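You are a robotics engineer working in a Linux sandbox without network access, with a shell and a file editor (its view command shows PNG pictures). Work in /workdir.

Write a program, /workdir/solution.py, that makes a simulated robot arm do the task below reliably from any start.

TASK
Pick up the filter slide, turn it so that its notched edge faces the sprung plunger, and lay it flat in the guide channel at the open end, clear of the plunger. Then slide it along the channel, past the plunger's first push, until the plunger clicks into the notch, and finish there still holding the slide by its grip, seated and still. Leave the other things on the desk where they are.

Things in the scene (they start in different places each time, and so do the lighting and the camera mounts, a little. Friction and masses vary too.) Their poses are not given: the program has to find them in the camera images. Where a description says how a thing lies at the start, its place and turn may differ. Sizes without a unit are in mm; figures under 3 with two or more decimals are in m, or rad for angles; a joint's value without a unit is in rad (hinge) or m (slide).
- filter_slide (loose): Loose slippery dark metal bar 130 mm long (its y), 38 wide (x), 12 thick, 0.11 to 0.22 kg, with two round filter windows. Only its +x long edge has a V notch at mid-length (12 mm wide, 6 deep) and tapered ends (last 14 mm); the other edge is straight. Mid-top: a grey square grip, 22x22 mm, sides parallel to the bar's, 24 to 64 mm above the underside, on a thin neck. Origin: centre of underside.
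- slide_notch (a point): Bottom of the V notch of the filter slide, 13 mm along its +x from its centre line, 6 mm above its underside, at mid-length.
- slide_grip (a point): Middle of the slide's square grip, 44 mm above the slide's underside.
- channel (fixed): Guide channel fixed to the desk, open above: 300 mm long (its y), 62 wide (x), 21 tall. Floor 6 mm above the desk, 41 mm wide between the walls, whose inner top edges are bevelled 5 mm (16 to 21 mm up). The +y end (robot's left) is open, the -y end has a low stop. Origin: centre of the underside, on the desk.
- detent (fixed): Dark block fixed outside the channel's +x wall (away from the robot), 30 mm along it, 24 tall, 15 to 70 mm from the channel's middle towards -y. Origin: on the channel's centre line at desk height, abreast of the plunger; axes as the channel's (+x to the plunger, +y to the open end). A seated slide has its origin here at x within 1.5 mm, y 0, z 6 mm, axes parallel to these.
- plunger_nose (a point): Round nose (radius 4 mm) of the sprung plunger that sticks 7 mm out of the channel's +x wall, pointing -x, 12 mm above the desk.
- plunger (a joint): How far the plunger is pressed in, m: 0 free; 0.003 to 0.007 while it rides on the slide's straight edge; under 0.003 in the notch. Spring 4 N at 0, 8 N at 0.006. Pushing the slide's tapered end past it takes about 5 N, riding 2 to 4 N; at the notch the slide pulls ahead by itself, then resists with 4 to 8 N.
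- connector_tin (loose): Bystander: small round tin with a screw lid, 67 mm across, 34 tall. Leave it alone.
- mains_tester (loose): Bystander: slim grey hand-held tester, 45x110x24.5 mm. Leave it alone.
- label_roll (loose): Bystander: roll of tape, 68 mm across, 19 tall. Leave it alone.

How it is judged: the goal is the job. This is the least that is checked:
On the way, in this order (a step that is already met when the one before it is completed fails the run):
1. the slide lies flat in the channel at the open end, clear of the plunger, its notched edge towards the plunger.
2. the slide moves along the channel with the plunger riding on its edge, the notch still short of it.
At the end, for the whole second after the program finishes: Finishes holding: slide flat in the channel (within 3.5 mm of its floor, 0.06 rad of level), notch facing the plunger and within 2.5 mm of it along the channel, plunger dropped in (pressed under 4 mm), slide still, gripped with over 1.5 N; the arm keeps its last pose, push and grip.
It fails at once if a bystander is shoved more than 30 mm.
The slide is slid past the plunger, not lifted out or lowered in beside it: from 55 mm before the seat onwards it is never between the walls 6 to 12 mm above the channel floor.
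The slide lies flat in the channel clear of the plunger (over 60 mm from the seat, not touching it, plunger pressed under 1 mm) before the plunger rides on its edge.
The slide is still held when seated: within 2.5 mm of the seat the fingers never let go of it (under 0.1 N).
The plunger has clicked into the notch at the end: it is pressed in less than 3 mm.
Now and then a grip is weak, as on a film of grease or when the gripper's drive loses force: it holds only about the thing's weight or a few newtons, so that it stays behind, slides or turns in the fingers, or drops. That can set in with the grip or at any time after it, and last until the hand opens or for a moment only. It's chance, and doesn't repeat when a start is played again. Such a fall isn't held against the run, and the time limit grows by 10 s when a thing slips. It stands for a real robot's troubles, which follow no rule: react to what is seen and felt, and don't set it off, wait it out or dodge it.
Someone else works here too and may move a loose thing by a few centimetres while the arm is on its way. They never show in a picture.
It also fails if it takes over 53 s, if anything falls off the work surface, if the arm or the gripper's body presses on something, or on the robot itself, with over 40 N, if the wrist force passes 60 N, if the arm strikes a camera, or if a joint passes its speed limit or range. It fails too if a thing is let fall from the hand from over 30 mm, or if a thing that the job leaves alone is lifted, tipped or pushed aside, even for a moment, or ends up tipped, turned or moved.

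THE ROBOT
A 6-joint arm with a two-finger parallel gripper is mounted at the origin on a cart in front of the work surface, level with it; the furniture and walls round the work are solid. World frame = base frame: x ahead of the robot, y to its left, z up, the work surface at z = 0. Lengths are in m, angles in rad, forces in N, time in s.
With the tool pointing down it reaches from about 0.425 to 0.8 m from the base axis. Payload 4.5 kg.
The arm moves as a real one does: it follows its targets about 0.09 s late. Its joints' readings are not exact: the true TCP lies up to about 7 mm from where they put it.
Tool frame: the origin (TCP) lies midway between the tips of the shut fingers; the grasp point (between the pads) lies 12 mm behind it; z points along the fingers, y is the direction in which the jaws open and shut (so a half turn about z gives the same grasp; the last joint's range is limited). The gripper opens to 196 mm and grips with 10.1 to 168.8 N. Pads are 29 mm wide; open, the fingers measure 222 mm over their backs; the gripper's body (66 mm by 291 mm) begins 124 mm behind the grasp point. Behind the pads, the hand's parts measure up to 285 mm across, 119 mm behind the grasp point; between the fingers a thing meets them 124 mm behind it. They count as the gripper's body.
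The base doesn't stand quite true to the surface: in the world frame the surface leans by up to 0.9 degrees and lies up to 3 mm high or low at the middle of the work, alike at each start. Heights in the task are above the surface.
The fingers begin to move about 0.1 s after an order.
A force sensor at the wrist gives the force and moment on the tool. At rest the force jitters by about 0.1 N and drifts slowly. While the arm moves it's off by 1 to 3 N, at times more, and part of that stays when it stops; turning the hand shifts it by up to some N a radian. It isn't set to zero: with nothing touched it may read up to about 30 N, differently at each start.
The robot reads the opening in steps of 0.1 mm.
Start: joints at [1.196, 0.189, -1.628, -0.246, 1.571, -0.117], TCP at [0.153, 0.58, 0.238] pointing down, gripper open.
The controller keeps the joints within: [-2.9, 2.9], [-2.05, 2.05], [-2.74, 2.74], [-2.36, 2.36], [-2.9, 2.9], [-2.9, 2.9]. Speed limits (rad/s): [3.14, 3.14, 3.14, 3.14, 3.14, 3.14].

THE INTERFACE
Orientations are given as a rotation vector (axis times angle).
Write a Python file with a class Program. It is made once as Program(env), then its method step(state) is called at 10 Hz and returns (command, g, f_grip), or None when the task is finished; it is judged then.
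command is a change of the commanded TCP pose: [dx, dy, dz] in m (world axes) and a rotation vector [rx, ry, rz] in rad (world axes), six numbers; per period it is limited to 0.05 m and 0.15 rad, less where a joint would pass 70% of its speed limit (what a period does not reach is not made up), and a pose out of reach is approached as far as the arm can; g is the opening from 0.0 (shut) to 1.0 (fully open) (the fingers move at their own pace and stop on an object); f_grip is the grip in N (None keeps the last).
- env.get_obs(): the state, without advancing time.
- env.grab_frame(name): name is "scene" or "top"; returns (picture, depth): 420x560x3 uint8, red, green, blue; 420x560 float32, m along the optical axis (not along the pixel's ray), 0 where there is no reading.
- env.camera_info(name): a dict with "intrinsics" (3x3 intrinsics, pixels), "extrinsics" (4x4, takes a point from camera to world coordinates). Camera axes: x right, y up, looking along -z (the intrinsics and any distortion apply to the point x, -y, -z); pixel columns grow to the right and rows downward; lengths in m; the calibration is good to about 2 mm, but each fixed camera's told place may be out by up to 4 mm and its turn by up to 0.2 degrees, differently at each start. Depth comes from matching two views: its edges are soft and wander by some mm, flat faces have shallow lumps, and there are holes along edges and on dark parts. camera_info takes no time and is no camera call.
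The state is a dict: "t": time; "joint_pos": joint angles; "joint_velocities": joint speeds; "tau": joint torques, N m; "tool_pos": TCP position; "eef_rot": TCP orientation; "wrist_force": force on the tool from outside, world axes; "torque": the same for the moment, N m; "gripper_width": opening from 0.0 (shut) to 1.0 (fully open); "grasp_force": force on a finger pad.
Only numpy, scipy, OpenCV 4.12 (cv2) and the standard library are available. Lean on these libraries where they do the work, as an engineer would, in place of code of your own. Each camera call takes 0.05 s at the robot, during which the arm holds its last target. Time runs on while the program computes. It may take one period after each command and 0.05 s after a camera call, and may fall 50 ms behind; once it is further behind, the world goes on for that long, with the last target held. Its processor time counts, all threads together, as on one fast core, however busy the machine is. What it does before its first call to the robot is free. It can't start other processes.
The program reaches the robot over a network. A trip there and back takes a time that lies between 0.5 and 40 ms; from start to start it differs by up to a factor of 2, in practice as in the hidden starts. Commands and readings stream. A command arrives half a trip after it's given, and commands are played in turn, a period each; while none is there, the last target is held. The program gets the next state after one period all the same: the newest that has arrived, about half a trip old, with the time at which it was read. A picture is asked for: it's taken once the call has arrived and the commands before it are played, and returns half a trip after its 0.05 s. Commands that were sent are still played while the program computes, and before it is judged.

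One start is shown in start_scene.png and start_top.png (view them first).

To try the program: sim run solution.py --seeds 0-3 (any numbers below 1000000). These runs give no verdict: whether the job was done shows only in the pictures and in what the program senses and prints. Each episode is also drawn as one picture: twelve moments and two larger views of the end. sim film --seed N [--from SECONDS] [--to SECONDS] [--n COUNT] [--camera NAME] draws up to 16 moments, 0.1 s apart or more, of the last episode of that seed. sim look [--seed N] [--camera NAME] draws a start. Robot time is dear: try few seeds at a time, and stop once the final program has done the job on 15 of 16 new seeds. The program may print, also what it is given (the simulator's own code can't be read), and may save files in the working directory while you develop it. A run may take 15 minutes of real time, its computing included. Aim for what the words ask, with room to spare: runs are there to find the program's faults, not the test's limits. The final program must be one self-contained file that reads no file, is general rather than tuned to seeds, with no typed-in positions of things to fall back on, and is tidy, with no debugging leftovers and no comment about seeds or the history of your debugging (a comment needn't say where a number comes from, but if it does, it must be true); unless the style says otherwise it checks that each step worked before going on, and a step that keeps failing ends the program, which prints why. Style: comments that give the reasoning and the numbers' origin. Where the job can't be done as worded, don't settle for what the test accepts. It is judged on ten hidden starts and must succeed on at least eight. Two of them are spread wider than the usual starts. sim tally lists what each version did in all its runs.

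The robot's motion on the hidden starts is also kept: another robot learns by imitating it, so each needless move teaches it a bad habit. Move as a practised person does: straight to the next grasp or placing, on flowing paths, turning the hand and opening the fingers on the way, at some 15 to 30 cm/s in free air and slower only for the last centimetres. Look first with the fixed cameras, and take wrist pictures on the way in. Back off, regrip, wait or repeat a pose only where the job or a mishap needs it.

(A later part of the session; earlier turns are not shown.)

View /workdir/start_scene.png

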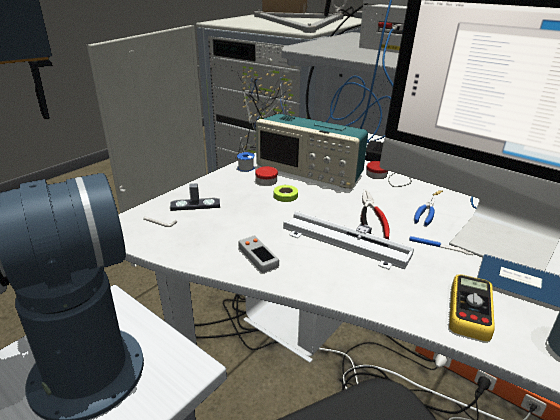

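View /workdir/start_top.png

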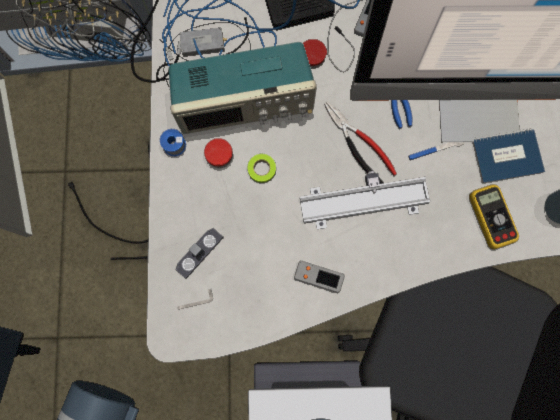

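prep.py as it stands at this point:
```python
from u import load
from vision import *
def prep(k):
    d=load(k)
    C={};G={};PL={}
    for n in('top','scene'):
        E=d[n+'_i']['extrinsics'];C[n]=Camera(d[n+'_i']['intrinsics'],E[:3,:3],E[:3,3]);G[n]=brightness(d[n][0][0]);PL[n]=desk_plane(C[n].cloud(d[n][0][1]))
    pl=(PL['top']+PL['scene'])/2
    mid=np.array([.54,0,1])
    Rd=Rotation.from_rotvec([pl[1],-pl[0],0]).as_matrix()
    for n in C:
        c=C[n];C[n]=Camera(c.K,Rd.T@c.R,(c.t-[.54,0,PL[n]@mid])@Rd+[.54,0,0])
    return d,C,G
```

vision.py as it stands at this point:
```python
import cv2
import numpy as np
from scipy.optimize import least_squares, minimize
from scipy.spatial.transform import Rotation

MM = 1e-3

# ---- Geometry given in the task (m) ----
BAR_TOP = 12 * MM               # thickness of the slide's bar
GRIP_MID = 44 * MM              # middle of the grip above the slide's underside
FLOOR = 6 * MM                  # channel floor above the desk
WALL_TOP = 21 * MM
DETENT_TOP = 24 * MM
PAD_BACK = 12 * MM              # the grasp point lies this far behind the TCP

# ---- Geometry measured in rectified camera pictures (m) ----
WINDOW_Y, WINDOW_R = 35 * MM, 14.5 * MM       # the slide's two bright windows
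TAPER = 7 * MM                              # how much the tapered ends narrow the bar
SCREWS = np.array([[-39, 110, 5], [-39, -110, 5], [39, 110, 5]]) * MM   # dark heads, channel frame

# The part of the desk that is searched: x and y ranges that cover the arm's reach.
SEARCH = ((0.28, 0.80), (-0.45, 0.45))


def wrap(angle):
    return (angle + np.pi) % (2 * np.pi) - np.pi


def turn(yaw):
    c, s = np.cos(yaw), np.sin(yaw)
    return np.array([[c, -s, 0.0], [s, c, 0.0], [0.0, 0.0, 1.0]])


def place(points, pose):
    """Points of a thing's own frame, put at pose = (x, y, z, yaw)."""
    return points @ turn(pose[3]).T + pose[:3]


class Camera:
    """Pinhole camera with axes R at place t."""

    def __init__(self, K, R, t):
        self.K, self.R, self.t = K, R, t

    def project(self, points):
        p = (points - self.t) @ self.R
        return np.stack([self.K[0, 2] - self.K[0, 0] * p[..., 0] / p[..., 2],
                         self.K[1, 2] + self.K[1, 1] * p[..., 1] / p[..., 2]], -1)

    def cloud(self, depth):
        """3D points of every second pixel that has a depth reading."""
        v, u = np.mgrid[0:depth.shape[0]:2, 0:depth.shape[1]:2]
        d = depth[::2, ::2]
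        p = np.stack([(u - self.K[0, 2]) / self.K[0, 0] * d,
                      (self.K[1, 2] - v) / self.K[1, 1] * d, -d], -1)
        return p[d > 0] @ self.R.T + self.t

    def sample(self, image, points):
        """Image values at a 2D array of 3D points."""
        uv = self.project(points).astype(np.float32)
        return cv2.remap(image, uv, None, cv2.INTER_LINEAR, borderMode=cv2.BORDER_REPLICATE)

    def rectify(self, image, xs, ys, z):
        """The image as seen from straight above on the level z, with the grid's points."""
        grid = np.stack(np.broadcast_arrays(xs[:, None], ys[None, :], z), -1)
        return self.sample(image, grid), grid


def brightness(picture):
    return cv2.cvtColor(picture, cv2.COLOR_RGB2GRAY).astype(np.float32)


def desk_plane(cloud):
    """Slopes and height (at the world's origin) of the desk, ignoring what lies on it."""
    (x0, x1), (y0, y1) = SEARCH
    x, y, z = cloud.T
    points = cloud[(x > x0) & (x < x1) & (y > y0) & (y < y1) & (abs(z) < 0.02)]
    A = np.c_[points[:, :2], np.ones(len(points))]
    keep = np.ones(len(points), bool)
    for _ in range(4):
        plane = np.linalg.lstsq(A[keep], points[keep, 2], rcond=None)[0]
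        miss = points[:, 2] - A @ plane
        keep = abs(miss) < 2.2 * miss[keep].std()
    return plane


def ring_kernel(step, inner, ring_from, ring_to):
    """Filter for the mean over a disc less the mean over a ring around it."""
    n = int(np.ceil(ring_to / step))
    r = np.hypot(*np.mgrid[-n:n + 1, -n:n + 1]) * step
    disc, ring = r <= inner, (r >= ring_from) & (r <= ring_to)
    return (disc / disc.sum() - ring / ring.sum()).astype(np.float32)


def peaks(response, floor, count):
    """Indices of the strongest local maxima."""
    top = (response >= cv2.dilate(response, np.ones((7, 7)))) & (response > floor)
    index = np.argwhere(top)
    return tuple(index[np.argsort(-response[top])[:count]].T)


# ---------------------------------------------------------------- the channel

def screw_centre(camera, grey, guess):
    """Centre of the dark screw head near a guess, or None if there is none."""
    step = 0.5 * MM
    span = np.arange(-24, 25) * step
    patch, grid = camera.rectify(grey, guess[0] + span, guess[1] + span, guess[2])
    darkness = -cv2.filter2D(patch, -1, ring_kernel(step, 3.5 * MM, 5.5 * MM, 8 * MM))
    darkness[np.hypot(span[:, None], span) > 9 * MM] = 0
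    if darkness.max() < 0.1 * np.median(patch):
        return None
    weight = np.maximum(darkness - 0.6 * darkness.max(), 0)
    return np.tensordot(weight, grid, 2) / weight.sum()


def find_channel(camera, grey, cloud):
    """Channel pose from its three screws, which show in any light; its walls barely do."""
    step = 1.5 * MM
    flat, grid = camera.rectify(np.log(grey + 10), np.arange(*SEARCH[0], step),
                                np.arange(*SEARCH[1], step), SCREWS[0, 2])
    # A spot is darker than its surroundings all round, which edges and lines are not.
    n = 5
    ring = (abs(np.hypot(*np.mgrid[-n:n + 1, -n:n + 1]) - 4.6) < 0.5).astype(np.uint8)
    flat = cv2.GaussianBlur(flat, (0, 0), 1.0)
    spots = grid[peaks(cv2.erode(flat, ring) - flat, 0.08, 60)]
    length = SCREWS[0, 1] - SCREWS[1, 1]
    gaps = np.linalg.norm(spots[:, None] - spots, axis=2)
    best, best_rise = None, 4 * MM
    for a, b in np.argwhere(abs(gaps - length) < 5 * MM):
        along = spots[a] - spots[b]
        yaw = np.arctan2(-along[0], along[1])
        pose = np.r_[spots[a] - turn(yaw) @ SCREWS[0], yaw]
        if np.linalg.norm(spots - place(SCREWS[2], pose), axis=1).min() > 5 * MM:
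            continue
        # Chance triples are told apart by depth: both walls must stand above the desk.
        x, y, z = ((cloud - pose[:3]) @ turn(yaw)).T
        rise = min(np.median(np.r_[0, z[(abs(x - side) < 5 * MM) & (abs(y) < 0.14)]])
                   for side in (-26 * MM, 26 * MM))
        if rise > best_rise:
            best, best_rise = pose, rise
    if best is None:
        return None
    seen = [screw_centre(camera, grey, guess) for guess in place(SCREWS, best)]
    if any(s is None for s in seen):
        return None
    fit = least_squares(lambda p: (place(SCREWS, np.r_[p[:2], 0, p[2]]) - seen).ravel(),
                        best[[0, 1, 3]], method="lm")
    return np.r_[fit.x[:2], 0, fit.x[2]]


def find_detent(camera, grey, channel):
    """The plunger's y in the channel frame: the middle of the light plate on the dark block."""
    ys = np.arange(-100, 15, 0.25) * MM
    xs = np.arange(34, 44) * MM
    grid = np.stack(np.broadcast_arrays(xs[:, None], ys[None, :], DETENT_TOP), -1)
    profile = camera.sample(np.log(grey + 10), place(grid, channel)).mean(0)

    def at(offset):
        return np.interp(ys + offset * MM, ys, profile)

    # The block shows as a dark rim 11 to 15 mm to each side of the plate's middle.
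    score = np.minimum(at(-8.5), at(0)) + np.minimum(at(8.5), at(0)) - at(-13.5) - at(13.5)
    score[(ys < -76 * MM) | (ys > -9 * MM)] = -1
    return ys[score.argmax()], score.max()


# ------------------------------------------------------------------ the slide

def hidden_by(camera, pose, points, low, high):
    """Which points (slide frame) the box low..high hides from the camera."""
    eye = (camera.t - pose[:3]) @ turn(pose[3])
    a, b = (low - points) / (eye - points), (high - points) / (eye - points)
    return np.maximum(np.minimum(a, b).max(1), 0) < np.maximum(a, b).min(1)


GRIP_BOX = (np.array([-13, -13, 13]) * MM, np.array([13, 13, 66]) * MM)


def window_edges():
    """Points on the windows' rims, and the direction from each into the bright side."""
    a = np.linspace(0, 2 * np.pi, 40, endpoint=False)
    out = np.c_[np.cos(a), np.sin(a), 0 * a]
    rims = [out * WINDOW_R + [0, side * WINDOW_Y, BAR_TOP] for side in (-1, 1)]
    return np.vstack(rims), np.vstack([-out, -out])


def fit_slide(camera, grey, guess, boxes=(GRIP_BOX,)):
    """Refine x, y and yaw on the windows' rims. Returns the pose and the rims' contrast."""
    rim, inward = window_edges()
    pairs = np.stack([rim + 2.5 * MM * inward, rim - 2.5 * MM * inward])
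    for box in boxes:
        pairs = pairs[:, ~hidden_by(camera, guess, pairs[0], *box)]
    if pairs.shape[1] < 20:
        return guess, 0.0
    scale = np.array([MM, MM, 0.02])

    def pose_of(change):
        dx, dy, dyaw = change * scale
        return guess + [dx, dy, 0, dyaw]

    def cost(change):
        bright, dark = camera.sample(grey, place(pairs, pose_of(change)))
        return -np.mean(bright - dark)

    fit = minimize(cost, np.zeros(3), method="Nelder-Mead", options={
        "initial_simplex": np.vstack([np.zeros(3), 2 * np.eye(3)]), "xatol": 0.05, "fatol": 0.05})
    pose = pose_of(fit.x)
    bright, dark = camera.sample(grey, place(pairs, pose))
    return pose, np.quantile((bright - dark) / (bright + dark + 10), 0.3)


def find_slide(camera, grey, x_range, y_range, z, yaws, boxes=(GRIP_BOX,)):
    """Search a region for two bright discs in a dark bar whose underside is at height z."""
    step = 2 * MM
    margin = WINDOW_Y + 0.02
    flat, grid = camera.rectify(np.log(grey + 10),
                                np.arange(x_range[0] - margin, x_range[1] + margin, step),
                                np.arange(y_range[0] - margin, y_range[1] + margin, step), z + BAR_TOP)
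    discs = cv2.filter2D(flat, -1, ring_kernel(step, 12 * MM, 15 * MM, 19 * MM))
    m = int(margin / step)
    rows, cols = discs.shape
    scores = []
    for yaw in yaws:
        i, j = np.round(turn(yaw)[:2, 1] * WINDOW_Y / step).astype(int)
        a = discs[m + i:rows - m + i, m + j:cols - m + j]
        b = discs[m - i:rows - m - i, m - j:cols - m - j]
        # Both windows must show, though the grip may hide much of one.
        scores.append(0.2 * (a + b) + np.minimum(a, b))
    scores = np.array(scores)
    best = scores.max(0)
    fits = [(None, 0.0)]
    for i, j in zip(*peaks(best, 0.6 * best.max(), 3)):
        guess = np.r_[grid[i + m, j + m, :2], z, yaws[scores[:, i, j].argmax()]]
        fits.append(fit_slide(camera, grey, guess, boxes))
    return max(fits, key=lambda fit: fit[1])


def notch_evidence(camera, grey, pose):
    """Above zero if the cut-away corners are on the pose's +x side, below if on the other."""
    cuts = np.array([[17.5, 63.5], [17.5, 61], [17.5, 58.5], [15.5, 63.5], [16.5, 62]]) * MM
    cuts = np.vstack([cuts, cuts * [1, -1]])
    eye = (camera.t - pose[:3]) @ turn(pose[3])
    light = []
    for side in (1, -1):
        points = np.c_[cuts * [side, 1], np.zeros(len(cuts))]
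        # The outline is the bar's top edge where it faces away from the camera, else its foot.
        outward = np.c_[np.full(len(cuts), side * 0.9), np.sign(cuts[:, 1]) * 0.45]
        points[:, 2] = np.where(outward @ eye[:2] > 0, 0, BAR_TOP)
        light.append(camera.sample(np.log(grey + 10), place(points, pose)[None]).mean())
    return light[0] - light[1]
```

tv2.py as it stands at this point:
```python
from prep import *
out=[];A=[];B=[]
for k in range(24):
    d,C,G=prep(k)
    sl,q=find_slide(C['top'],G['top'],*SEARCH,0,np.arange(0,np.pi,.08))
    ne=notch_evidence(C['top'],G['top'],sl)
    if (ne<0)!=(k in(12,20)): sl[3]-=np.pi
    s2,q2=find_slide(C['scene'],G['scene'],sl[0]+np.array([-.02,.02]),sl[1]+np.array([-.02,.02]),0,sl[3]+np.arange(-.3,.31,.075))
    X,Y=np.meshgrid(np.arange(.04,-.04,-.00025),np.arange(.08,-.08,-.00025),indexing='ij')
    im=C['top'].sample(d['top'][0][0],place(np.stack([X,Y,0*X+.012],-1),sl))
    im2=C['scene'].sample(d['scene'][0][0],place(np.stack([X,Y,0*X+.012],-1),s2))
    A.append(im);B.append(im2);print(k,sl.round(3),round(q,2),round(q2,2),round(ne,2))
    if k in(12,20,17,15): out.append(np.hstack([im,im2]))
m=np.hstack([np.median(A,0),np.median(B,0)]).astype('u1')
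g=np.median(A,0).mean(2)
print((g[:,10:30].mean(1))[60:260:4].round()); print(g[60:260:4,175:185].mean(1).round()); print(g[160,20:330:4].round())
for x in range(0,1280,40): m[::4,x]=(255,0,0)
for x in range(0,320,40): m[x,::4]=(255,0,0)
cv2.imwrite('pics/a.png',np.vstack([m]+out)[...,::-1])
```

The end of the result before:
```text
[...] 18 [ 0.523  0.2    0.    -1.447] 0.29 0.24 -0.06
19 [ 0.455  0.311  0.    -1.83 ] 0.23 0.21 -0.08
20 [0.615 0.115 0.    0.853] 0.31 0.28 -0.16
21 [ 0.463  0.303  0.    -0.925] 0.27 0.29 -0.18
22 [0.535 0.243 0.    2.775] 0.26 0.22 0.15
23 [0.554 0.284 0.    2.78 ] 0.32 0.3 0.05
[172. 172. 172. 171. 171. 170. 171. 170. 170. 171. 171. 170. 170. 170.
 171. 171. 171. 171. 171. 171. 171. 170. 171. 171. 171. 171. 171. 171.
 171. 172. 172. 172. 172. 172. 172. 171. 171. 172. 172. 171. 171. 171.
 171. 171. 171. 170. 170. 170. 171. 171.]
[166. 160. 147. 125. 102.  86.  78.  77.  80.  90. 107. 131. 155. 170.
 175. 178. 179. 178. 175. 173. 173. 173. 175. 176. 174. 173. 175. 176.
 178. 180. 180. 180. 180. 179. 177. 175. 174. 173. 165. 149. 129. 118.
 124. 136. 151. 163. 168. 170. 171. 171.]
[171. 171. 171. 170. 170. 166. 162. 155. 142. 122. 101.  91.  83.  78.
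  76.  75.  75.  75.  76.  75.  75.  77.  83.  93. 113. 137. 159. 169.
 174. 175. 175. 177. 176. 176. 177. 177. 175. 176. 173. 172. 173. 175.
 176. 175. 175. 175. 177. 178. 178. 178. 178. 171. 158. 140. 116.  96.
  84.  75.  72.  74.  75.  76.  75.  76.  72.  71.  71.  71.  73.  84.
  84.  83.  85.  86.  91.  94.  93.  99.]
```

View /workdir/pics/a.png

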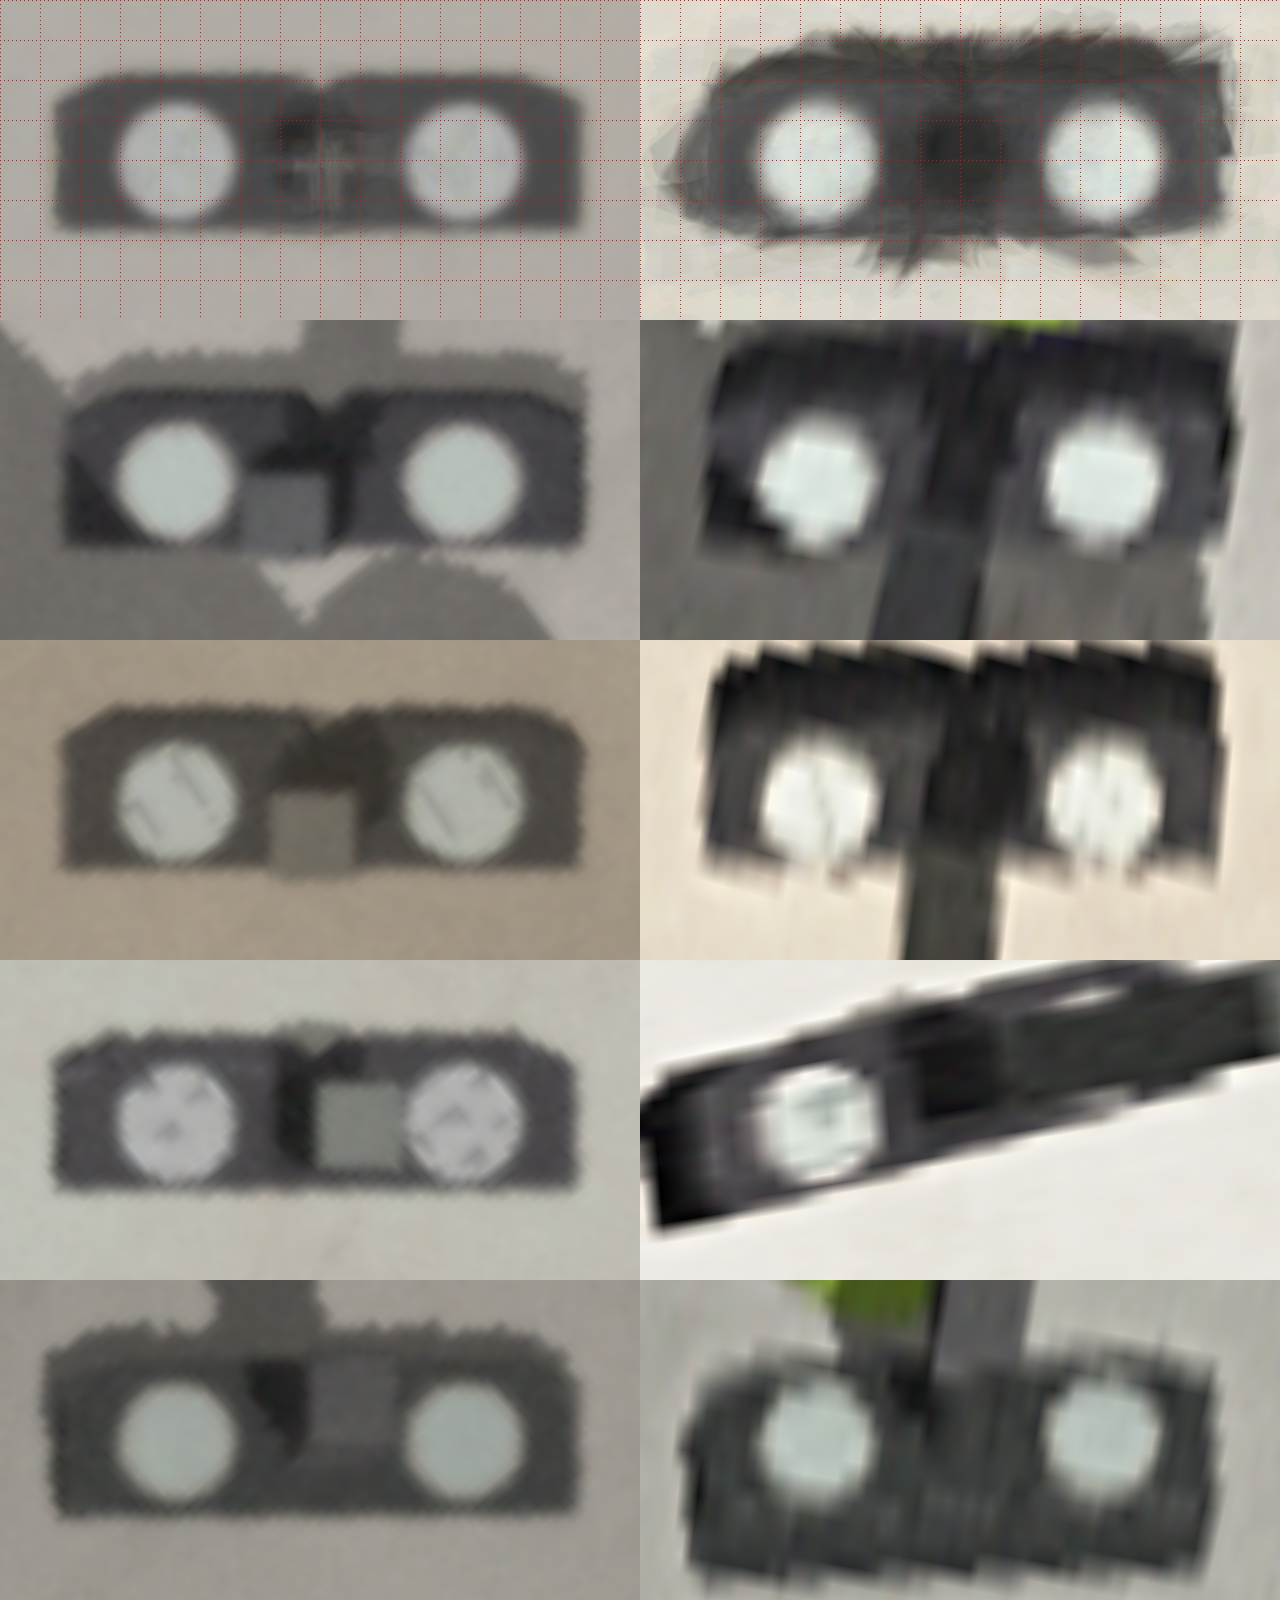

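```bash
cd /workdir; python3 - <<'E'
s=open('vision.py').read()
s=s.replace("WINDOW_Y, WINDOW_R = 35 * MM, 14.5 * MM       # the slide's two bright windows","WINDOW_X, WINDOW_Y, WINDOW_R = -2.3 * MM, 36 * MM, 14.7 * MM    # the slide's two bright windows")
s=s[:s.index("def window_edges")]+'''def slide_edges():
    """Points on the window rims and on the outline, the way to each one's bright side, and
    which belong to the outline."""
    a = np.linspace(0, 2 * np.pi, 36, endpoint=False)
    out = np.c_[np.cos(a), np.sin(a)]
    out = out[out[:, 0] > -0.85]     # the strip between rim and straight edge is too thin to see
    centres = np.array([[WINDOW_X, -WINDOW_Y], [WINDOW_X, WINDOW_Y]])
    points = [centre + WINDOW_R * out for centre in centres]
    bright = [-out, -out]
    half = np.array([[13, 0], [19, 6], [19, 51], [19 - TAPER / MM, 65], [-19, 65]]) * MM
    corners = np.vstack([half, half[::-1] * [1, -1]])
    for a, b in zip(corners[:-1], corners[1:]):
        length = np.linalg.norm(b - a)
        count = int(length / (3.5 * MM))
        side = a + (b - a) * ((np.arange(count) + 0.5) / count)[:, None]
        side = side[np.linalg.norm(side[:, None] - centres, axis=2).min(1) > WINDOW_R + 3.5 * MM]
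        points.append(side)
        bright.append(np.tile([b[1] - a[1], a[0] - b[0]] / length, (len(side), 1)))
    points, bright = np.vstack(points), np.vstack(bright)
    n = len(points)
    return np.c_[points, np.full(n, BAR_TOP)], np.c_[bright, np.zeros(n)], np.arange(n) >= 2 * len(out)


EDGE_POINTS, EDGE_BRIGHT, EDGE_IS_OUTLINE = slide_edges()


def edge_pairs(camera, pose, boxes, reach):
    """Points just on the bright and just on the dark side of each edge that the camera sees."""
    points = EDGE_POINTS.copy()
    # Where a side face is turned to the camera, the dark shape ends at the bar's foot.
    eye = (camera.t - pose[:3]) @ turn(pose[3])
    points[EDGE_IS_OUTLINE & (EDGE_BRIGHT @ eye > 0), 2] = 0
    pairs = np.stack([points + reach * EDGE_BRIGHT, points - reach * EDGE_BRIGHT])
    for box in boxes:
        pairs = pairs[:, ~hidden_by(camera, pose, pairs[0], *box)]
    return pairs


def edge_match(camera, grey, pose, pairs):
    """About the share of the edges that show. Faint ones count fully: shadow must not matter."""
    bright, dark = np.log(camera.sample(grey, place(pairs, pose)) + 10)
    return np.tanh((bright - dark) / 0.15).mean()


def fit_slide(camera, grey, guess, boxes):
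    """Refine x, y and yaw on the slide's edges. Returns the pose and how well they match."""
    pairs = edge_pairs(camera, guess, boxes, 2 * MM)

    def pose_of(change):
        return guess + [change[0] * MM, change[1] * MM, 0, change[2] * 0.02]

    def cost(change):
        bright, dark = camera.sample(grey, place(pairs, pose_of(change)))
        return np.mean(dark - bright)

    fit = minimize(cost, np.zeros(3), method="Nelder-Mead", options={
        "initial_simplex": np.vstack([np.zeros(3), 2 * np.eye(3)]) - 0.5, "xatol": 0.08, "fatol": 0.1})
    pose = pose_of(fit.x)
    return pose, edge_match(camera, grey, pose, pairs)


def find_slide(camera, grey, x_range, y_range, z, yaws, boxes=(GRIP_BOX,)):
    """Search a region for the slide with its underside at height z: first for two bright discs
    in dark rings, then by fitting all edges at the best few places."""
    step = 2 * MM
    margin = WINDOW_Y + 0.02
    flat, grid = camera.rectify(np.log(grey + 10),
                                np.arange(x_range[0] - margin, x_range[1] + margin, step),
                                np.arange(y_range[0] - margin, y_range[1] + margin, step), z + BAR_TOP)
    discs = cv2.filter2D(flat, -1, ring_kernel(step, 12 * MM, 15 * MM, 19 * MM))
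    m = int(margin / step)
    rows, cols = discs.shape
    scores = []
    for yaw in yaws:
        i, j = np.round(turn(yaw)[:2, 1] * WINDOW_Y / step).astype(int)
        a = discs[m + i:rows - m + i, m + j:cols - m + j]
        b = discs[m - i:rows - m - i, m - j:cols - m - j]
        # Both windows should show, though the grip may hide much of one.
        scores.append(0.2 * (a + b) + np.minimum(a, b))
    scores = np.array(scores)
    best = scores.max(0)
    fits = [(None, 0.0)]
    for i, j in zip(*peaks(best, 0.6 * best.max(), 3)):
        yaw = yaws[scores[:, i, j].argmax()]
        guess = np.r_[grid[i + m, j + m] - turn(yaw) @ [WINDOW_X, 0, BAR_TOP], yaw]
        fits.append(fit_slide(camera, grey, guess, boxes))
    return max(fits, key=lambda fit: fit[1])


def other_way_round(pose):
    """The pose with the same window places and the notch on the other side."""
    return np.r_[place(np.array([2 * WINDOW_X, 0, 0]), pose), wrap(pose[3] + np.pi)]
'''
open('vision.py','w').write(s)
E
cat > tv2.py <<'E'
from prep import *
import time,pickle
out=[];R={}
for k in range(24):
    d,C,G=prep(k)
    sl,q=find_slide(C['top'],G['top'],*SEARCH,0,np.arange(0,np.pi,.08))
    f=[fit_slide(C['top'],G['top'],p,[GRIP_BOX]) for p in(sl,other_way_round(sl))]
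    f.sort(key=lambda a:-a[1]);sl=f[0][0];R[k]=sl
    t0=time.process_time()
    g=[find_slide(C['scene'],G['scene'],sl[0]+np.array([-.05,.05]),sl[1]+np.array([-.05,.05]),0,p[0][3]+np.arange(-.3,.31,.075)) for p in f]
    ch=find_channel(C['top'],G['top'],C['top'].cloud(d['top'][0][1]))
    sc=[screw_centre(C['scene'],G['scene'],g)-g for g in place(SCREWS[:2],ch)]
    print(k,sl.round(3),'top %.2f %.2f scene %.2f %.2f'%(f[0][1],f[1][1],g[0][1],g[1][1]),((g[0][0]-sl)*1e3).round(1),(sc[0]*1e3).round(1),round(time.process_time()-t0,3))
E
OMP_NUM_THREADS=1 python3 tv2.py
```

```text
0 [0.555 0.285 0.    2.779] top 0.99 0.94 scene 0.93 0.89 [1.2 6.  0.  0.6] [-0.3  3.  -0. ] 0.054
1 [ 0.549  0.305  0.    -3.072] top 1.00 0.97 scene 0.90 0.89 [ 0.7  2.8  0.  -7.6] [-1.4 -2.3 -0. ] 0.041
2 [0.529 0.28  0.    1.831] top 1.00 0.95 scene 0.98 0.90 [ 6.4 -1.8  0.   6.9] [ 5.7 -3.3 -0. ] 0.032
3 [0.426 0.139 0.    0.493] top 0.99 0.96 scene 0.99 0.95 [-3.7  3.8  0.  -3.2] [-4.3  2.4  0. ] 0.037
4 [ 0.562  0.335  0.    -1.354] top 1.00 0.95 scene 0.91 0.91 [-2.5 -1.2  0.  -3.4] [-2.1 -2.4  0. ] 0.05
5 [ 0.552  0.163  0.    -2.112] top 1.00 0.97 scene 0.96 0.87 [  0.8   0.7   0.  -11.3] [ 0.3 -1.2 -0. ] 0.055
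6 [0.468 0.164 0.    2.218] top 0.99 0.94 scene 0.98 0.90 [0.2 1.4 0.  1.8] [-1.1  0.1  0. ] 0.045
7 [0.572 0.121 0.    1.26 ] top 1.00 0.95 scene 0.99 0.94 [-6.5  2.3  0.   1.7] [-6.4  1.3  0. ] 0.054
8 [ 0.467  0.222  0.    -3.052] top 1.00 0.94 scene 0.97 0.87 [-1.3 -4.1  0.   5.8] [-2.  -3.5 -0. ] 0.039
9 [0.53  0.224 0.    1.747] top 1.00 0.95 scene 0.96 0.83 [-5.3 -3.2  0.  -2.9] [-6.1 -2.7  0. ] 0.046
10 [ 0.515  0.245  0.    -1.884] top 1.00 0.96 scene 0.97 0.88 [-0.2 -0.6  0.  -4.3] [-0.8 -1.1 -0. ] 0.039
11 [ 0.64   0.185  0.    -2.319] top 1.00 0.94 scene 0.96 0.86 [ -2.3   0.3   0.  -11.5] [-3.3 -1.5  0. ] 0.052
12 [ 0.615  0.148  0.    -2.219] top 0.99 0.86 scene 0.90 0.87 [ -0.8  -2.1   0.  -16.1] [-2.2 -4.1  0. ] 0.037
13 [0.599 0.196 0.    2.15 ] top 1.00 0.95 scene 0.97 0.81 [ 1.9 -2.2  0.  -3.7] [ 1.4 -2.7 -0. ] 0.056
14 [ 0.416  0.119  0.    -1.454] top 1.00 0.98 scene 0.99 0.93 [-0.7 -3.1  0.  -2.4] [-2.3 -4.3  0. ] 0.039
15 [ 0.48   0.259  0.    -2.163] top 1.00 0.94 scene 0.98 0.90 [-2.  -4.8  0.   3.7] [-3.4 -4.4 -0. ] 0.04
16 [ 0.496  0.28   0.    -0.234] top 1.00 0.94 scene 0.97 0.92 [ 1.5 -5.8  0.   0.5] [-1.3 -6.2 -0. ] 0.039
17 [0.485 0.228 0.    2.484] top 1.00 0.96 scene 0.54 0.49 [-29.8 -39.9   0.    0.8] [ 4.2  4.  -0. ] 0.052
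18 [ 0.524  0.198  0.    -1.452] top 1.00 0.97 scene 0.97 0.96 [ 0.1 -6.7  0.   0.8] [-0.5 -6.6 -0. ] 0.032
19 [ 0.455  0.31   0.    -1.831] top 1.00 0.94 scene 0.97 0.90 [ -4.7  -1.6   0.  -11. ] [-4.9 -4.7 -0. ] 0.06
20 [0.616 0.117 0.    0.855] top 0.96 0.92 scene 0.97 0.90 [ -4.6  -2.5   0.  -10.4] [-3.3 -1.2  0. ] 0.041
21 [ 0.464  0.301  0.    -0.929] top 0.99 0.96 scene 0.93 0.93 [-2.  -1.5  0.   4.8] [-3.5 -4.9 -0. ] 0.057
22 [0.534 0.243 0.    2.78 ] top 1.00 0.95 scene 0.96 0.93 [-2.4  1.7  0.   1.7] [-3.4 -0.4 -0. ] 0.049
23 [ 0.556  0.284  0.    -0.355] top 1.00 0.95 scene 0.98 0.89 [-4.   1.7  0.  -5.4] [-3.8  1.8  0. ] 0.037
```

```bash
cd /workdir; python3 - <<'E'
s=open('vision.py').read()
s=s.replace("[[-39, 110, 5], [-39, -110, 5], [39, 110, 5]]","[[-39, 110, 4], [-39, -110, 4], [39, 110, 4]]")
s=s[:s.index("def find_slide")]+'''def find_slide(camera, grey, centre, radius, yaws, boxes=(GRIP_BOX,)):
    """Search round centre (whose z is the underside's height) for the slide at the given yaws.

    The edge pairs, used as a filter on the rectified picture, give a few likely places; the
    one whose fitted edges match best wins.
    """
    step, n = 2 * MM, 48
    span = np.arange(-int(radius / step) - n, int(radius / step) + n + 1) * step
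    level = centre[2] + BAR_TOP
    flat, grid = camera.rectify(np.log(grey + 30), centre[0] + span, centre[1] + span, level)
    flat = cv2.GaussianBlur(flat, (0, 0), 0.8)
    scores = []
    for yaw in yaws:
        pose = np.r_[centre, yaw]
        rays = place(edge_pairs(camera, pose, boxes, 2.5 * MM), pose) - camera.t
        on_level = camera.t + rays * (level - camera.t[2]) / rays[..., 2:]
        cells = np.round((on_level - centre)[..., :2] / step).astype(int) + n
        kernel = np.zeros((2 * n + 1, 2 * n + 1), np.float32)
        for cell, sign in zip(np.clip(cells, 0, 2 * n), (1, -1)):
            np.add.at(kernel, tuple(cell.T), sign / len(cell))
        scores.append(cv2.matchTemplate(flat, kernel, cv2.TM_CCORR))
    scores = np.array(scores)
    best = scores.max(0)
    fits = [(None, 0.0)]
    for i, j in zip(*peaks(best, 0.7 * best.max(), 3)):
        guess = np.r_[grid[i + n, j + n, :2], centre[2], yaws[scores[:, i, j].argmax()]]
        fits.append(fit_slide(camera, grey, guess, boxes))
    return max(fits, key=lambda fit: fit[1])


def other_way_round(pose):
    """The pose with the same window places and the notch on the other side."""
    return np.r_[place(np.array([2 * WINDOW_X, 0, 0]), pose), wrap(pose[3] + np.pi)]


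def notch_side(camera, grey, pose):
    """Decide which long edge has the notch. Returns the pose and the margin of the decision.

    The windows lie 2.3 mm off the centre line, so with them pinned the two choices put both
    long edges 4.6 mm apart, besides swapping notch and tapers.
    """
    even_rims = ~EDGE_IS_OUTLINE & (abs(EDGE_BRIGHT[:, 0]) < 0.85)
    pose, _ = fit_slide(camera, grey, pose, (GRIP_BOX,), even_rims)
    choices = [pose, other_way_round(pose)]
    match = [edge_match(camera, grey, p, edge_pairs(camera, p, (GRIP_BOX,), 1.5 * MM, EDGE_IS_OUTLINE))
             for p in choices]
    return fit_slide(camera, grey, choices[np.argmax(match)], (GRIP_BOX,))[0], abs(match[0] - match[1])
'''
s=s.replace("def edge_pairs(camera, pose, boxes, reach):","def edge_pairs(camera, pose, boxes, reach, chosen=slice(None)):").replace("points - reach * EDGE_BRIGHT])","points - reach * EDGE_BRIGHT])[:, chosen]")
s=s.replace("def fit_slide(camera, grey, guess, boxes):","def fit_slide(camera, grey, guess, boxes, chosen=slice(None)):").replace("boxes, 2 * MM)","boxes, 2 * MM, chosen)")
open('vision.py','w').write(s)
E
cat > tv2.py <<'E'
from prep import *
import time,pickle
out=[];R={}
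for k in range(24):
    d,C,G=prep(k)
    t0=time.process_time()
    sl,q=find_slide(C['top'],G['top'],np.array([.54,.1,0]),.34,np.arange(0,np.pi,.08))
    sl,m=notch_side(C['top'],G['top'],sl)
    t1=time.process_time()
    g=find_slide(C['scene'],G['scene'],sl[:3]+[.02,-.02,0],.06,sl[3]+np.arange(-.3,.31,.075))
    t2=time.process_time()
    s2,m2=notch_side(C['scene'],G['scene'],g[0])
    print(k,sl.round(3),'top %.2f m %.2f scene %.2f m %.2f'%(q,m,g[1],m2*np.cos(s2[3]-sl[3])),((g[0]-sl)*1e3).round(1),round(t1-t0,3),round(t2-t1,3))
    X,Y=np.meshgrid(np.arange(.035,-.035,-.0004),np.arange(.08,-.08,-.0004),indexing='ij')
    im=C['top'].sample(d['top'][0][0],place(np.stack([X,Y,0*X+.012],-1),sl));out.append(np.clip(im*1.5,0,255).astype('u1'))
cv2.imwrite('pics/a.png',np.vstack([np.hstack(out[i:i+4]) for i in range(0,24,4)])[...,::-1])
E
OMP_NUM_THREADS=1 python3 tv2.py
```

View /workdir/pics/a.png

```text
0 [0.555 0.285 0.    2.78 ] top 0.99 m 0.52 scene 0.93 m 0.30 [ 1.3  6.   0.  -2.7] 0.146 0.023
1 [ 0.548  0.305  0.    -3.071] top 0.97 m 0.61 scene 0.90 m 0.08 [ 0.9  2.9  0.  -4.4] 0.13 0.014
2 [0.529 0.28  0.    1.831] top 1.00 m 0.51 scene 0.98 m 0.42 [ 6.3 -1.6  0.   9.9] 0.088 0.013
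3 [0.426 0.139 0.    0.493] top 0.99 m 0.25 scene 1.00 m 0.16 [-3.7  3.7  0.  -4.4] 0.084 0.014
4 [ 0.562  0.335  0.    -1.355] top 0.95 m 0.51 scene 0.92 m 0.16 [-2.3 -1.1  0.  -0.3] 0.091 0.014
5 [ 0.552  0.163  0.    -2.112] top 0.97 m 0.49 scene 0.97 m 0.14 [ 0.7  0.5  0.  -8.9] 0.128 0.021
6 [0.468 0.164 0.    2.22 ] top 0.99 m 0.47 scene 0.98 m 0.52 [ 0.3  1.5  0.  -0.6] 0.136 0.022
7 [0.572 0.121 0.    1.259] top 1.00 m 0.49 scene 0.99 m 0.35 [-6.4  2.3  0.   1.3] 0.123 0.021
8 [ 0.467  0.222  0.    -3.051] top 0.94 m 0.59 scene 0.96 m 0.20 [-1.2 -3.8  0.   2.2] 0.132 0.021
9 [0.53  0.224 0.    1.748] top 1.00 m 0.55 scene 0.97 m 0.33 [-5.6 -3.2  0.  -5.9] 0.126 0.021
10 [ 0.515  0.245  0.    -1.884] top 0.96 m 0.48 scene 0.97 m 0.11 [-0.1 -0.4  0.   1.1] 0.136 0.019
11 [ 0.64   0.185  0.    -2.317] top 0.93 m 0.58 scene 0.96 m 0.10 [ -2.3   0.3   0.  -12.3] 0.086 0.014
12 [ 0.615  0.148  0.    -2.218] top 0.87 m 0.72 scene 0.93 m 0.04 [ 0.  -1.8  0.  -3.9] 0.098 0.013
13 [0.599 0.196 0.    2.151] top 1.00 m 0.51 scene 0.97 m 0.55 [ 1.7 -2.3  0.  -5.7] 0.091 0.013
14 [ 0.416  0.119  0.    -1.454] top 0.98 m 0.35 scene 0.96 m 0.26 [-0.7 -3.   0.  -0. ] 0.091 0.014
15 [ 0.48   0.259  0.    -2.163] top 0.94 m 0.61 scene 0.98 m 0.09 [-1.9 -4.9  0.   5.2] 0.091 0.013
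16 [ 0.496  0.28   0.    -0.234] top 0.94 m 0.40 scene 0.97 m 0.41 [ 1.4 -5.7  0.  -3.2] 0.089 0.013
17 [0.485 0.228 0.    2.485] top 1.00 m 0.53 scene 0.97 m 0.49 [6.  6.5 0.  1.4] 0.089 0.014
18 [ 0.523  0.198  0.    -1.452] top 0.97 m 0.49 scene 0.97 m 0.19 [ 0.1 -6.7  0.  -0.2] 0.089 0.013
19 [ 0.455  0.31   0.    -1.832] top 0.94 m 0.55 scene 0.97 m 0.15 [-4.8 -1.5  0.  -6.6] 0.096 0.014
20 [0.616 0.117 0.    0.855] top 0.96 m 0.44 scene 0.97 m 0.33 [ -4.5  -2.7   0.  -11.2] 0.091 0.014
21 [ 0.464  0.302  0.    -0.928] top 0.96 m 0.28 scene 0.93 m 0.69 [-2.1 -1.6  0.   5. ] 0.089 0.014
22 [0.534 0.243 0.    2.779] top 1.00 m 0.51 scene 0.95 m 0.20 [-2.3  1.7  0.   1.9] 0.139 0.02
23 [ 0.556  0.284  0.    -0.358] top 0.95 m 0.45 scene 0.97 m 0.43 [-3.8  1.8  0.  -0.2] 0.092 0.015
```

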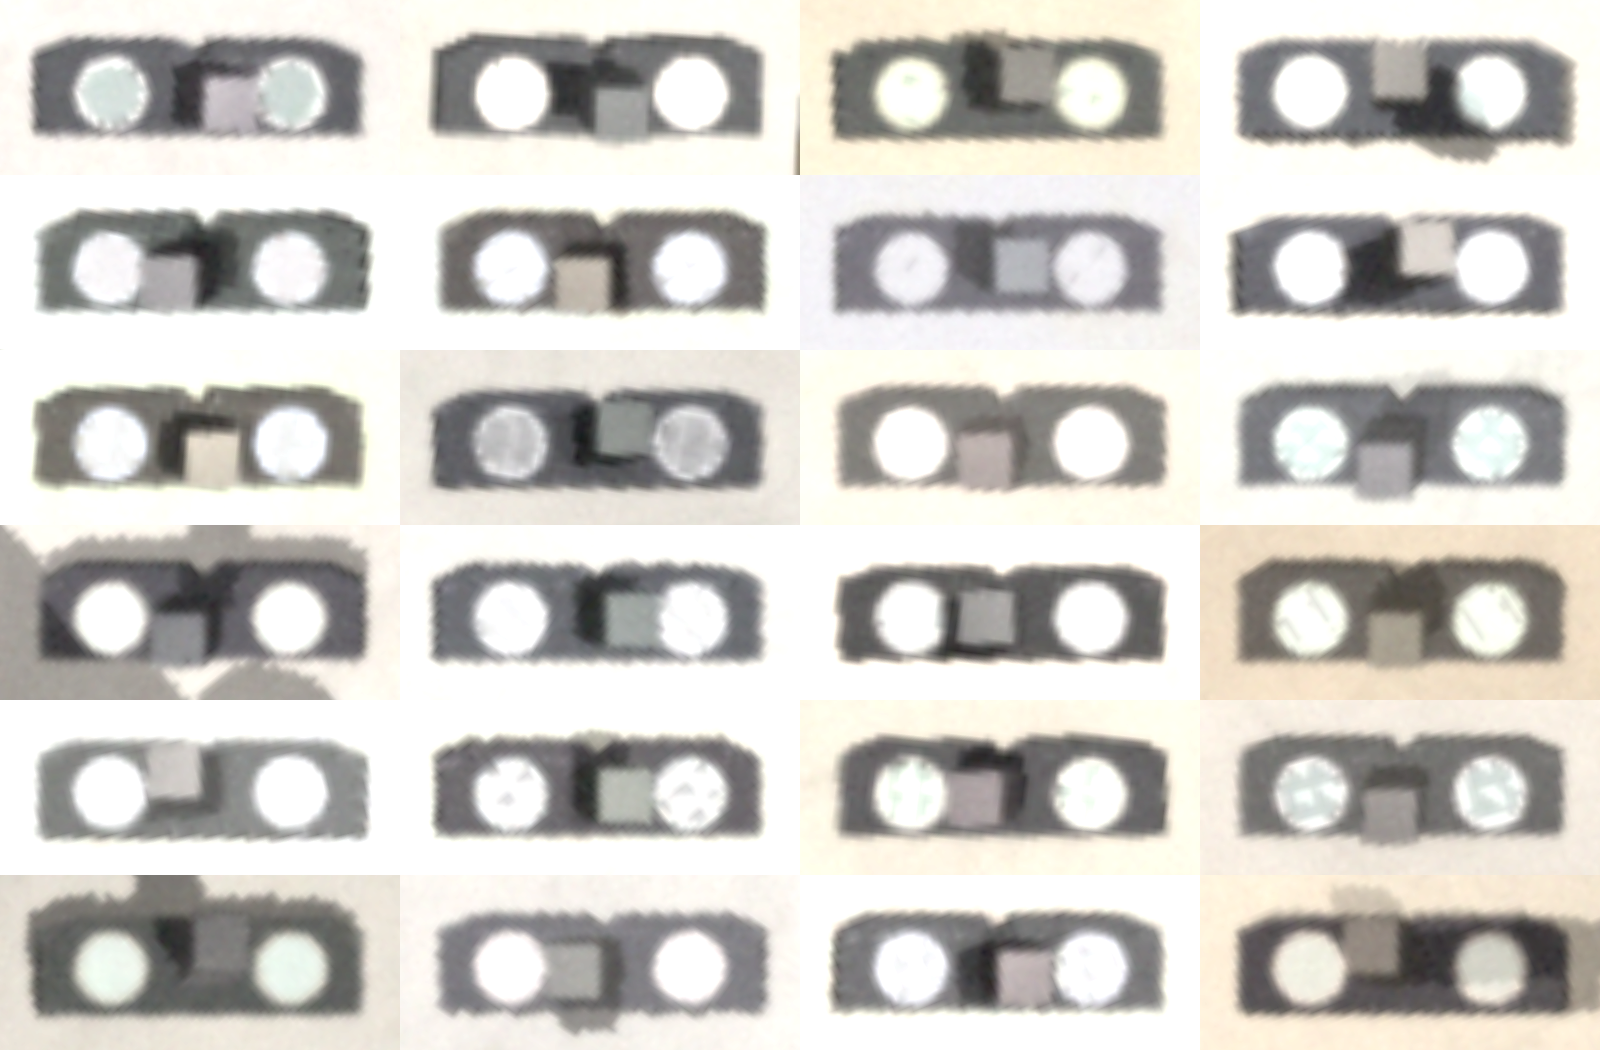

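```bash
cd /workdir; mkdir -p log; cat > exp.py <<'E'

import pickle,time
def ease(u):
    u=np.clip(u,0,1);return u*u*(3-2*u)
class Program:
    def __init__(s,env):
        s.env=env;s.g=1.;s.f=40.;s.gen=s.job();s.log=[];s.fr=[];s.tag='';s.cmd=None
    def step(s,st):
        s.st=st
        if s.cmd is not None: s.sense()
        try: new=next(s.gen)
        except StopIteration:
            pickle.dump((s.log,s.fr,s.C,s.ch,s.sl,s.de),open('/workdir/log/e%.3f.pkl'%s.ch[0],'wb'));print(s.ch[0]);return None
        R=s.Rd@turn(new[3])@np.diag([1,-1,-1])
        c=np.r_[s.Rd@(new[:3]-s.cmd[:3]),Rotation.from_matrix(R@s.R.T).as_rotvec()]
        s.log.append((s.tag,st['t'],s.cmd.copy(),s.p.copy(),s.F.copy(),s.Rd.T@st['torque'],st['grasp_force'],st['gripper_width']*196,st['joint_pos']))
        s.R=R;s.cmd=new.copy()
        return c,s.g,s.f
    def sense(s):
        s.p=s.Rd.T@(s.st['tool_pos']-s.o)+[.54,0,0];s.F=s.Rd.T@s.st['wrist_force']
    def snap(s,tag):
        a=s.env.get_obs();sc=s.env.grab_frame('scene');b=s.env.get_obs();tp=s.env.grab_frame('top')
        s.fr.append((tag,sc,tp,s.p.copy(),s.cmd.copy(),a['t'],b['t']));print(tag,a['t'],b['t'])
        return brightness(sc[0])
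    def go(s,goal,n):
        a=s.cmd.copy()
        for i in range(n): yield a+(goal-a)*ease((i+1)/n)
    def wait(s,n):
        for i in range(n): yield s.cmd.copy()
    def job(s):
        C={};G={};PL={};D={}
        for n in('top','scene'):
            im,D[n]=s.env.grab_frame(n);i=s.env.camera_info(n)
            E=i['extrinsics'];C[n]=Camera(i['intrinsics'],E[:3,:3],E[:3,3]);G[n]=brightness(im);PL[n]=desk_plane(C[n].cloud(D[n]))
        pl=(PL['top']+PL['scene'])/2;mid=np.array([.54,0,1]);s.o=np.array([.54,0,pl@mid])
        s.Rd=Rd=Rotation.from_rotvec([pl[1],-pl[0],0]).as_matrix()
        for n in C:
            c=C[n];C[n]=Camera(c.K,Rd.T@c.R,(c.t-[.54,0,PL[n]@mid])@Rd+[.54,0,0])
        s.C=C
        s.ch=ch=find_channel(C['top'],G['top'],C['top'].cloud(D['top']));s.de=de=find_detent(C['top'],G['top'],ch)[0]
        sl,q=find_slide(C['top'],G['top'],np.array([.54,.1,0]),.34,np.arange(0,np.pi,.08));s.sl=sl=notch_side(C['top'],G['top'],sl)[0]
        off=np.mean([screw_centre(C['scene'],G['scene'],g)-g for g in place(SCREWS[:2],ch)],0);C['scene'].t=C['scene'].t-off
        s.sense();q=s.st['joint_pos'];s.cmd=np.r_[s.p,q[0]-q[5]];s.R=Rotation.from_rotvec(s.st['eef_rot']).as_matrix()
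        q1=np.arctan2(sl[1],sl[0])-.13
        k=0
        if abs(wrap(sl[3]-q1))>2.8:k=np.pi/2
        h=q1+wrap(sl[3]+k-q1);s.g=.07/.196
        s.tag='app';yield from s.go(np.r_[sl[:2],.09,h],35);yield from s.wait(2)
        g=s.snap('hover');s2,q=find_slide(C['scene'],g,sl[:3],.06,sl[3]+np.arange(-.3,.31,.075));print('moved',s2-sl,q)
        if q>.8 and np.linalg.norm(s2[:2]-sl[:2])>.005: h+=s2[3]-sl[3];sl=s2
        s.tag='down';yield from s.go(np.r_[sl[:2],.032,h],10);yield from s.wait(1);s.snap('down')
        s.g=0;s.tag='close';yield from s.wait(10);s.snap('closed')
        s.tag='lift';yield from s.go(s.cmd+[0,0,.04,0],8)
        tgt=place(np.array([0,.08,0]),ch)
        s.tag='carry';yield from s.go(np.r_[tgt[:2],.032+.03,ch[3]+k],32);yield from s.wait(3)
        g=s.snap('above');s2,q=find_slide(C['scene'],g,np.r_[s.p[:2],s.p[2]-.032],.025,[ch[3]]);print('held',s2-np.r_[s.p,ch[3]],q)
        if q<.6 or s.st['gripper_width']<.05: return
        s.tag='fix';yield from s.go(s.cmd+np.r_[(tgt-s2[:3])[:2],-.008,0],5)
        F0=s.F.copy();s.tag='lower';Rc=turn(ch[3])
        for i in range(80):
            f=s.F-F0
            if f[2]>3:break
            yield s.cmd+[0,0,-.001 if s.cmd[2]>.042 else -.0004,0]
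        s.tag='floor';yield from s.wait(4);g=s.snap('floor')
        s2,q=find_slide(C['scene'],g,np.r_[tgt[:2],.006],.025,[ch[3]]);l=(s2[:3]-ch[:3])@Rc;print('in',l,q,s2[3]-ch[3])
        if s.cmd[2]>.043:return
        s.tag='slide';y=l[1]
        while y>de-.008:
            f=(s.F-F0)@Rc;v=.002 if y>de+.012 else .0005
            if np.linalg.norm(f)>30:break
            y-=v;s.tag='slide %.1f'%((y-de)*1e3)
            yield s.cmd+np.r_[Rc@[np.clip(2e-5*(f[0]-np.clip(f[0],-3,3)),-3e-4,3e-4),-v,np.clip(2e-5*(f[2]-1),-1e-4,3e-4)],0]
        s.tag='back';yield from s.go(s.cmd+np.r_[Rc@[0,.008,0],0],16);yield from s.wait(4);s.snap('end')
E
cat vision.py exp.py > e.py; sim run e.py --seeds 2-3; ls log
```

```text
seed 2: ran (13.87 s, 0.14 s of it while the program computed)
  peaks (forces smoothed over 0.04 s; joint_speed as a share of its limit): {'wrist_N': 2.93, 'joint_speed': 0.16}; upsets: ['filter_slide was moved 19 mm at 2.6 s']
  printed:
    hover 3.9583 4.025
    moved [ 0.01659267 -0.00801682  0.          0.00195606] 0.9936687
    down 5.1833 5.25
    closed 6.3083 6.3667
    above 10.7333 10.8
    held [-0.00282596 -0.00085352 -0.032      -0.01189208] 0.90119106
    floor 12.4583 12.5167
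    in [0.00849527 0.08926303 0.006     ] 0.9676597 0.0056653217163923075
    0.5189145754931207
seed 3: ran (27.31 s, 0.1 s of it while the program computed)
  peaks (forces smoothed over 0.04 s; joint_speed as a share of its limit): {'wrist_N': 8.89, 'joint_speed': 0.33}; upsets: ['filter_slide was moved 25 mm at 2.0 s']
  printed:
    hover 3.9083 3.9667
    moved [-0.01219967  0.0222465   0.         -0.00506432] 0.9536691
    down 5.125 5.1917
    closed 6.2417 6.3
    above 10.6583 10.725
    held [-0.00665308 -0.00500044 -0.032       0.01059102] 0.96895045
    floor 14.175 14.2333
    in [-0.00063727  0.07999872  0.006     ] 0.63201034 0.013646315586419752
    end 25.8917 25.95
    0.5074274888778426
seed 2 drawn, picture: /workdir/pics/film_26_2.png
seed 3 drawn, picture: /workdir/pics/film_26_3.png
2 run
e0.507.pkl
e0.519.pkl
```

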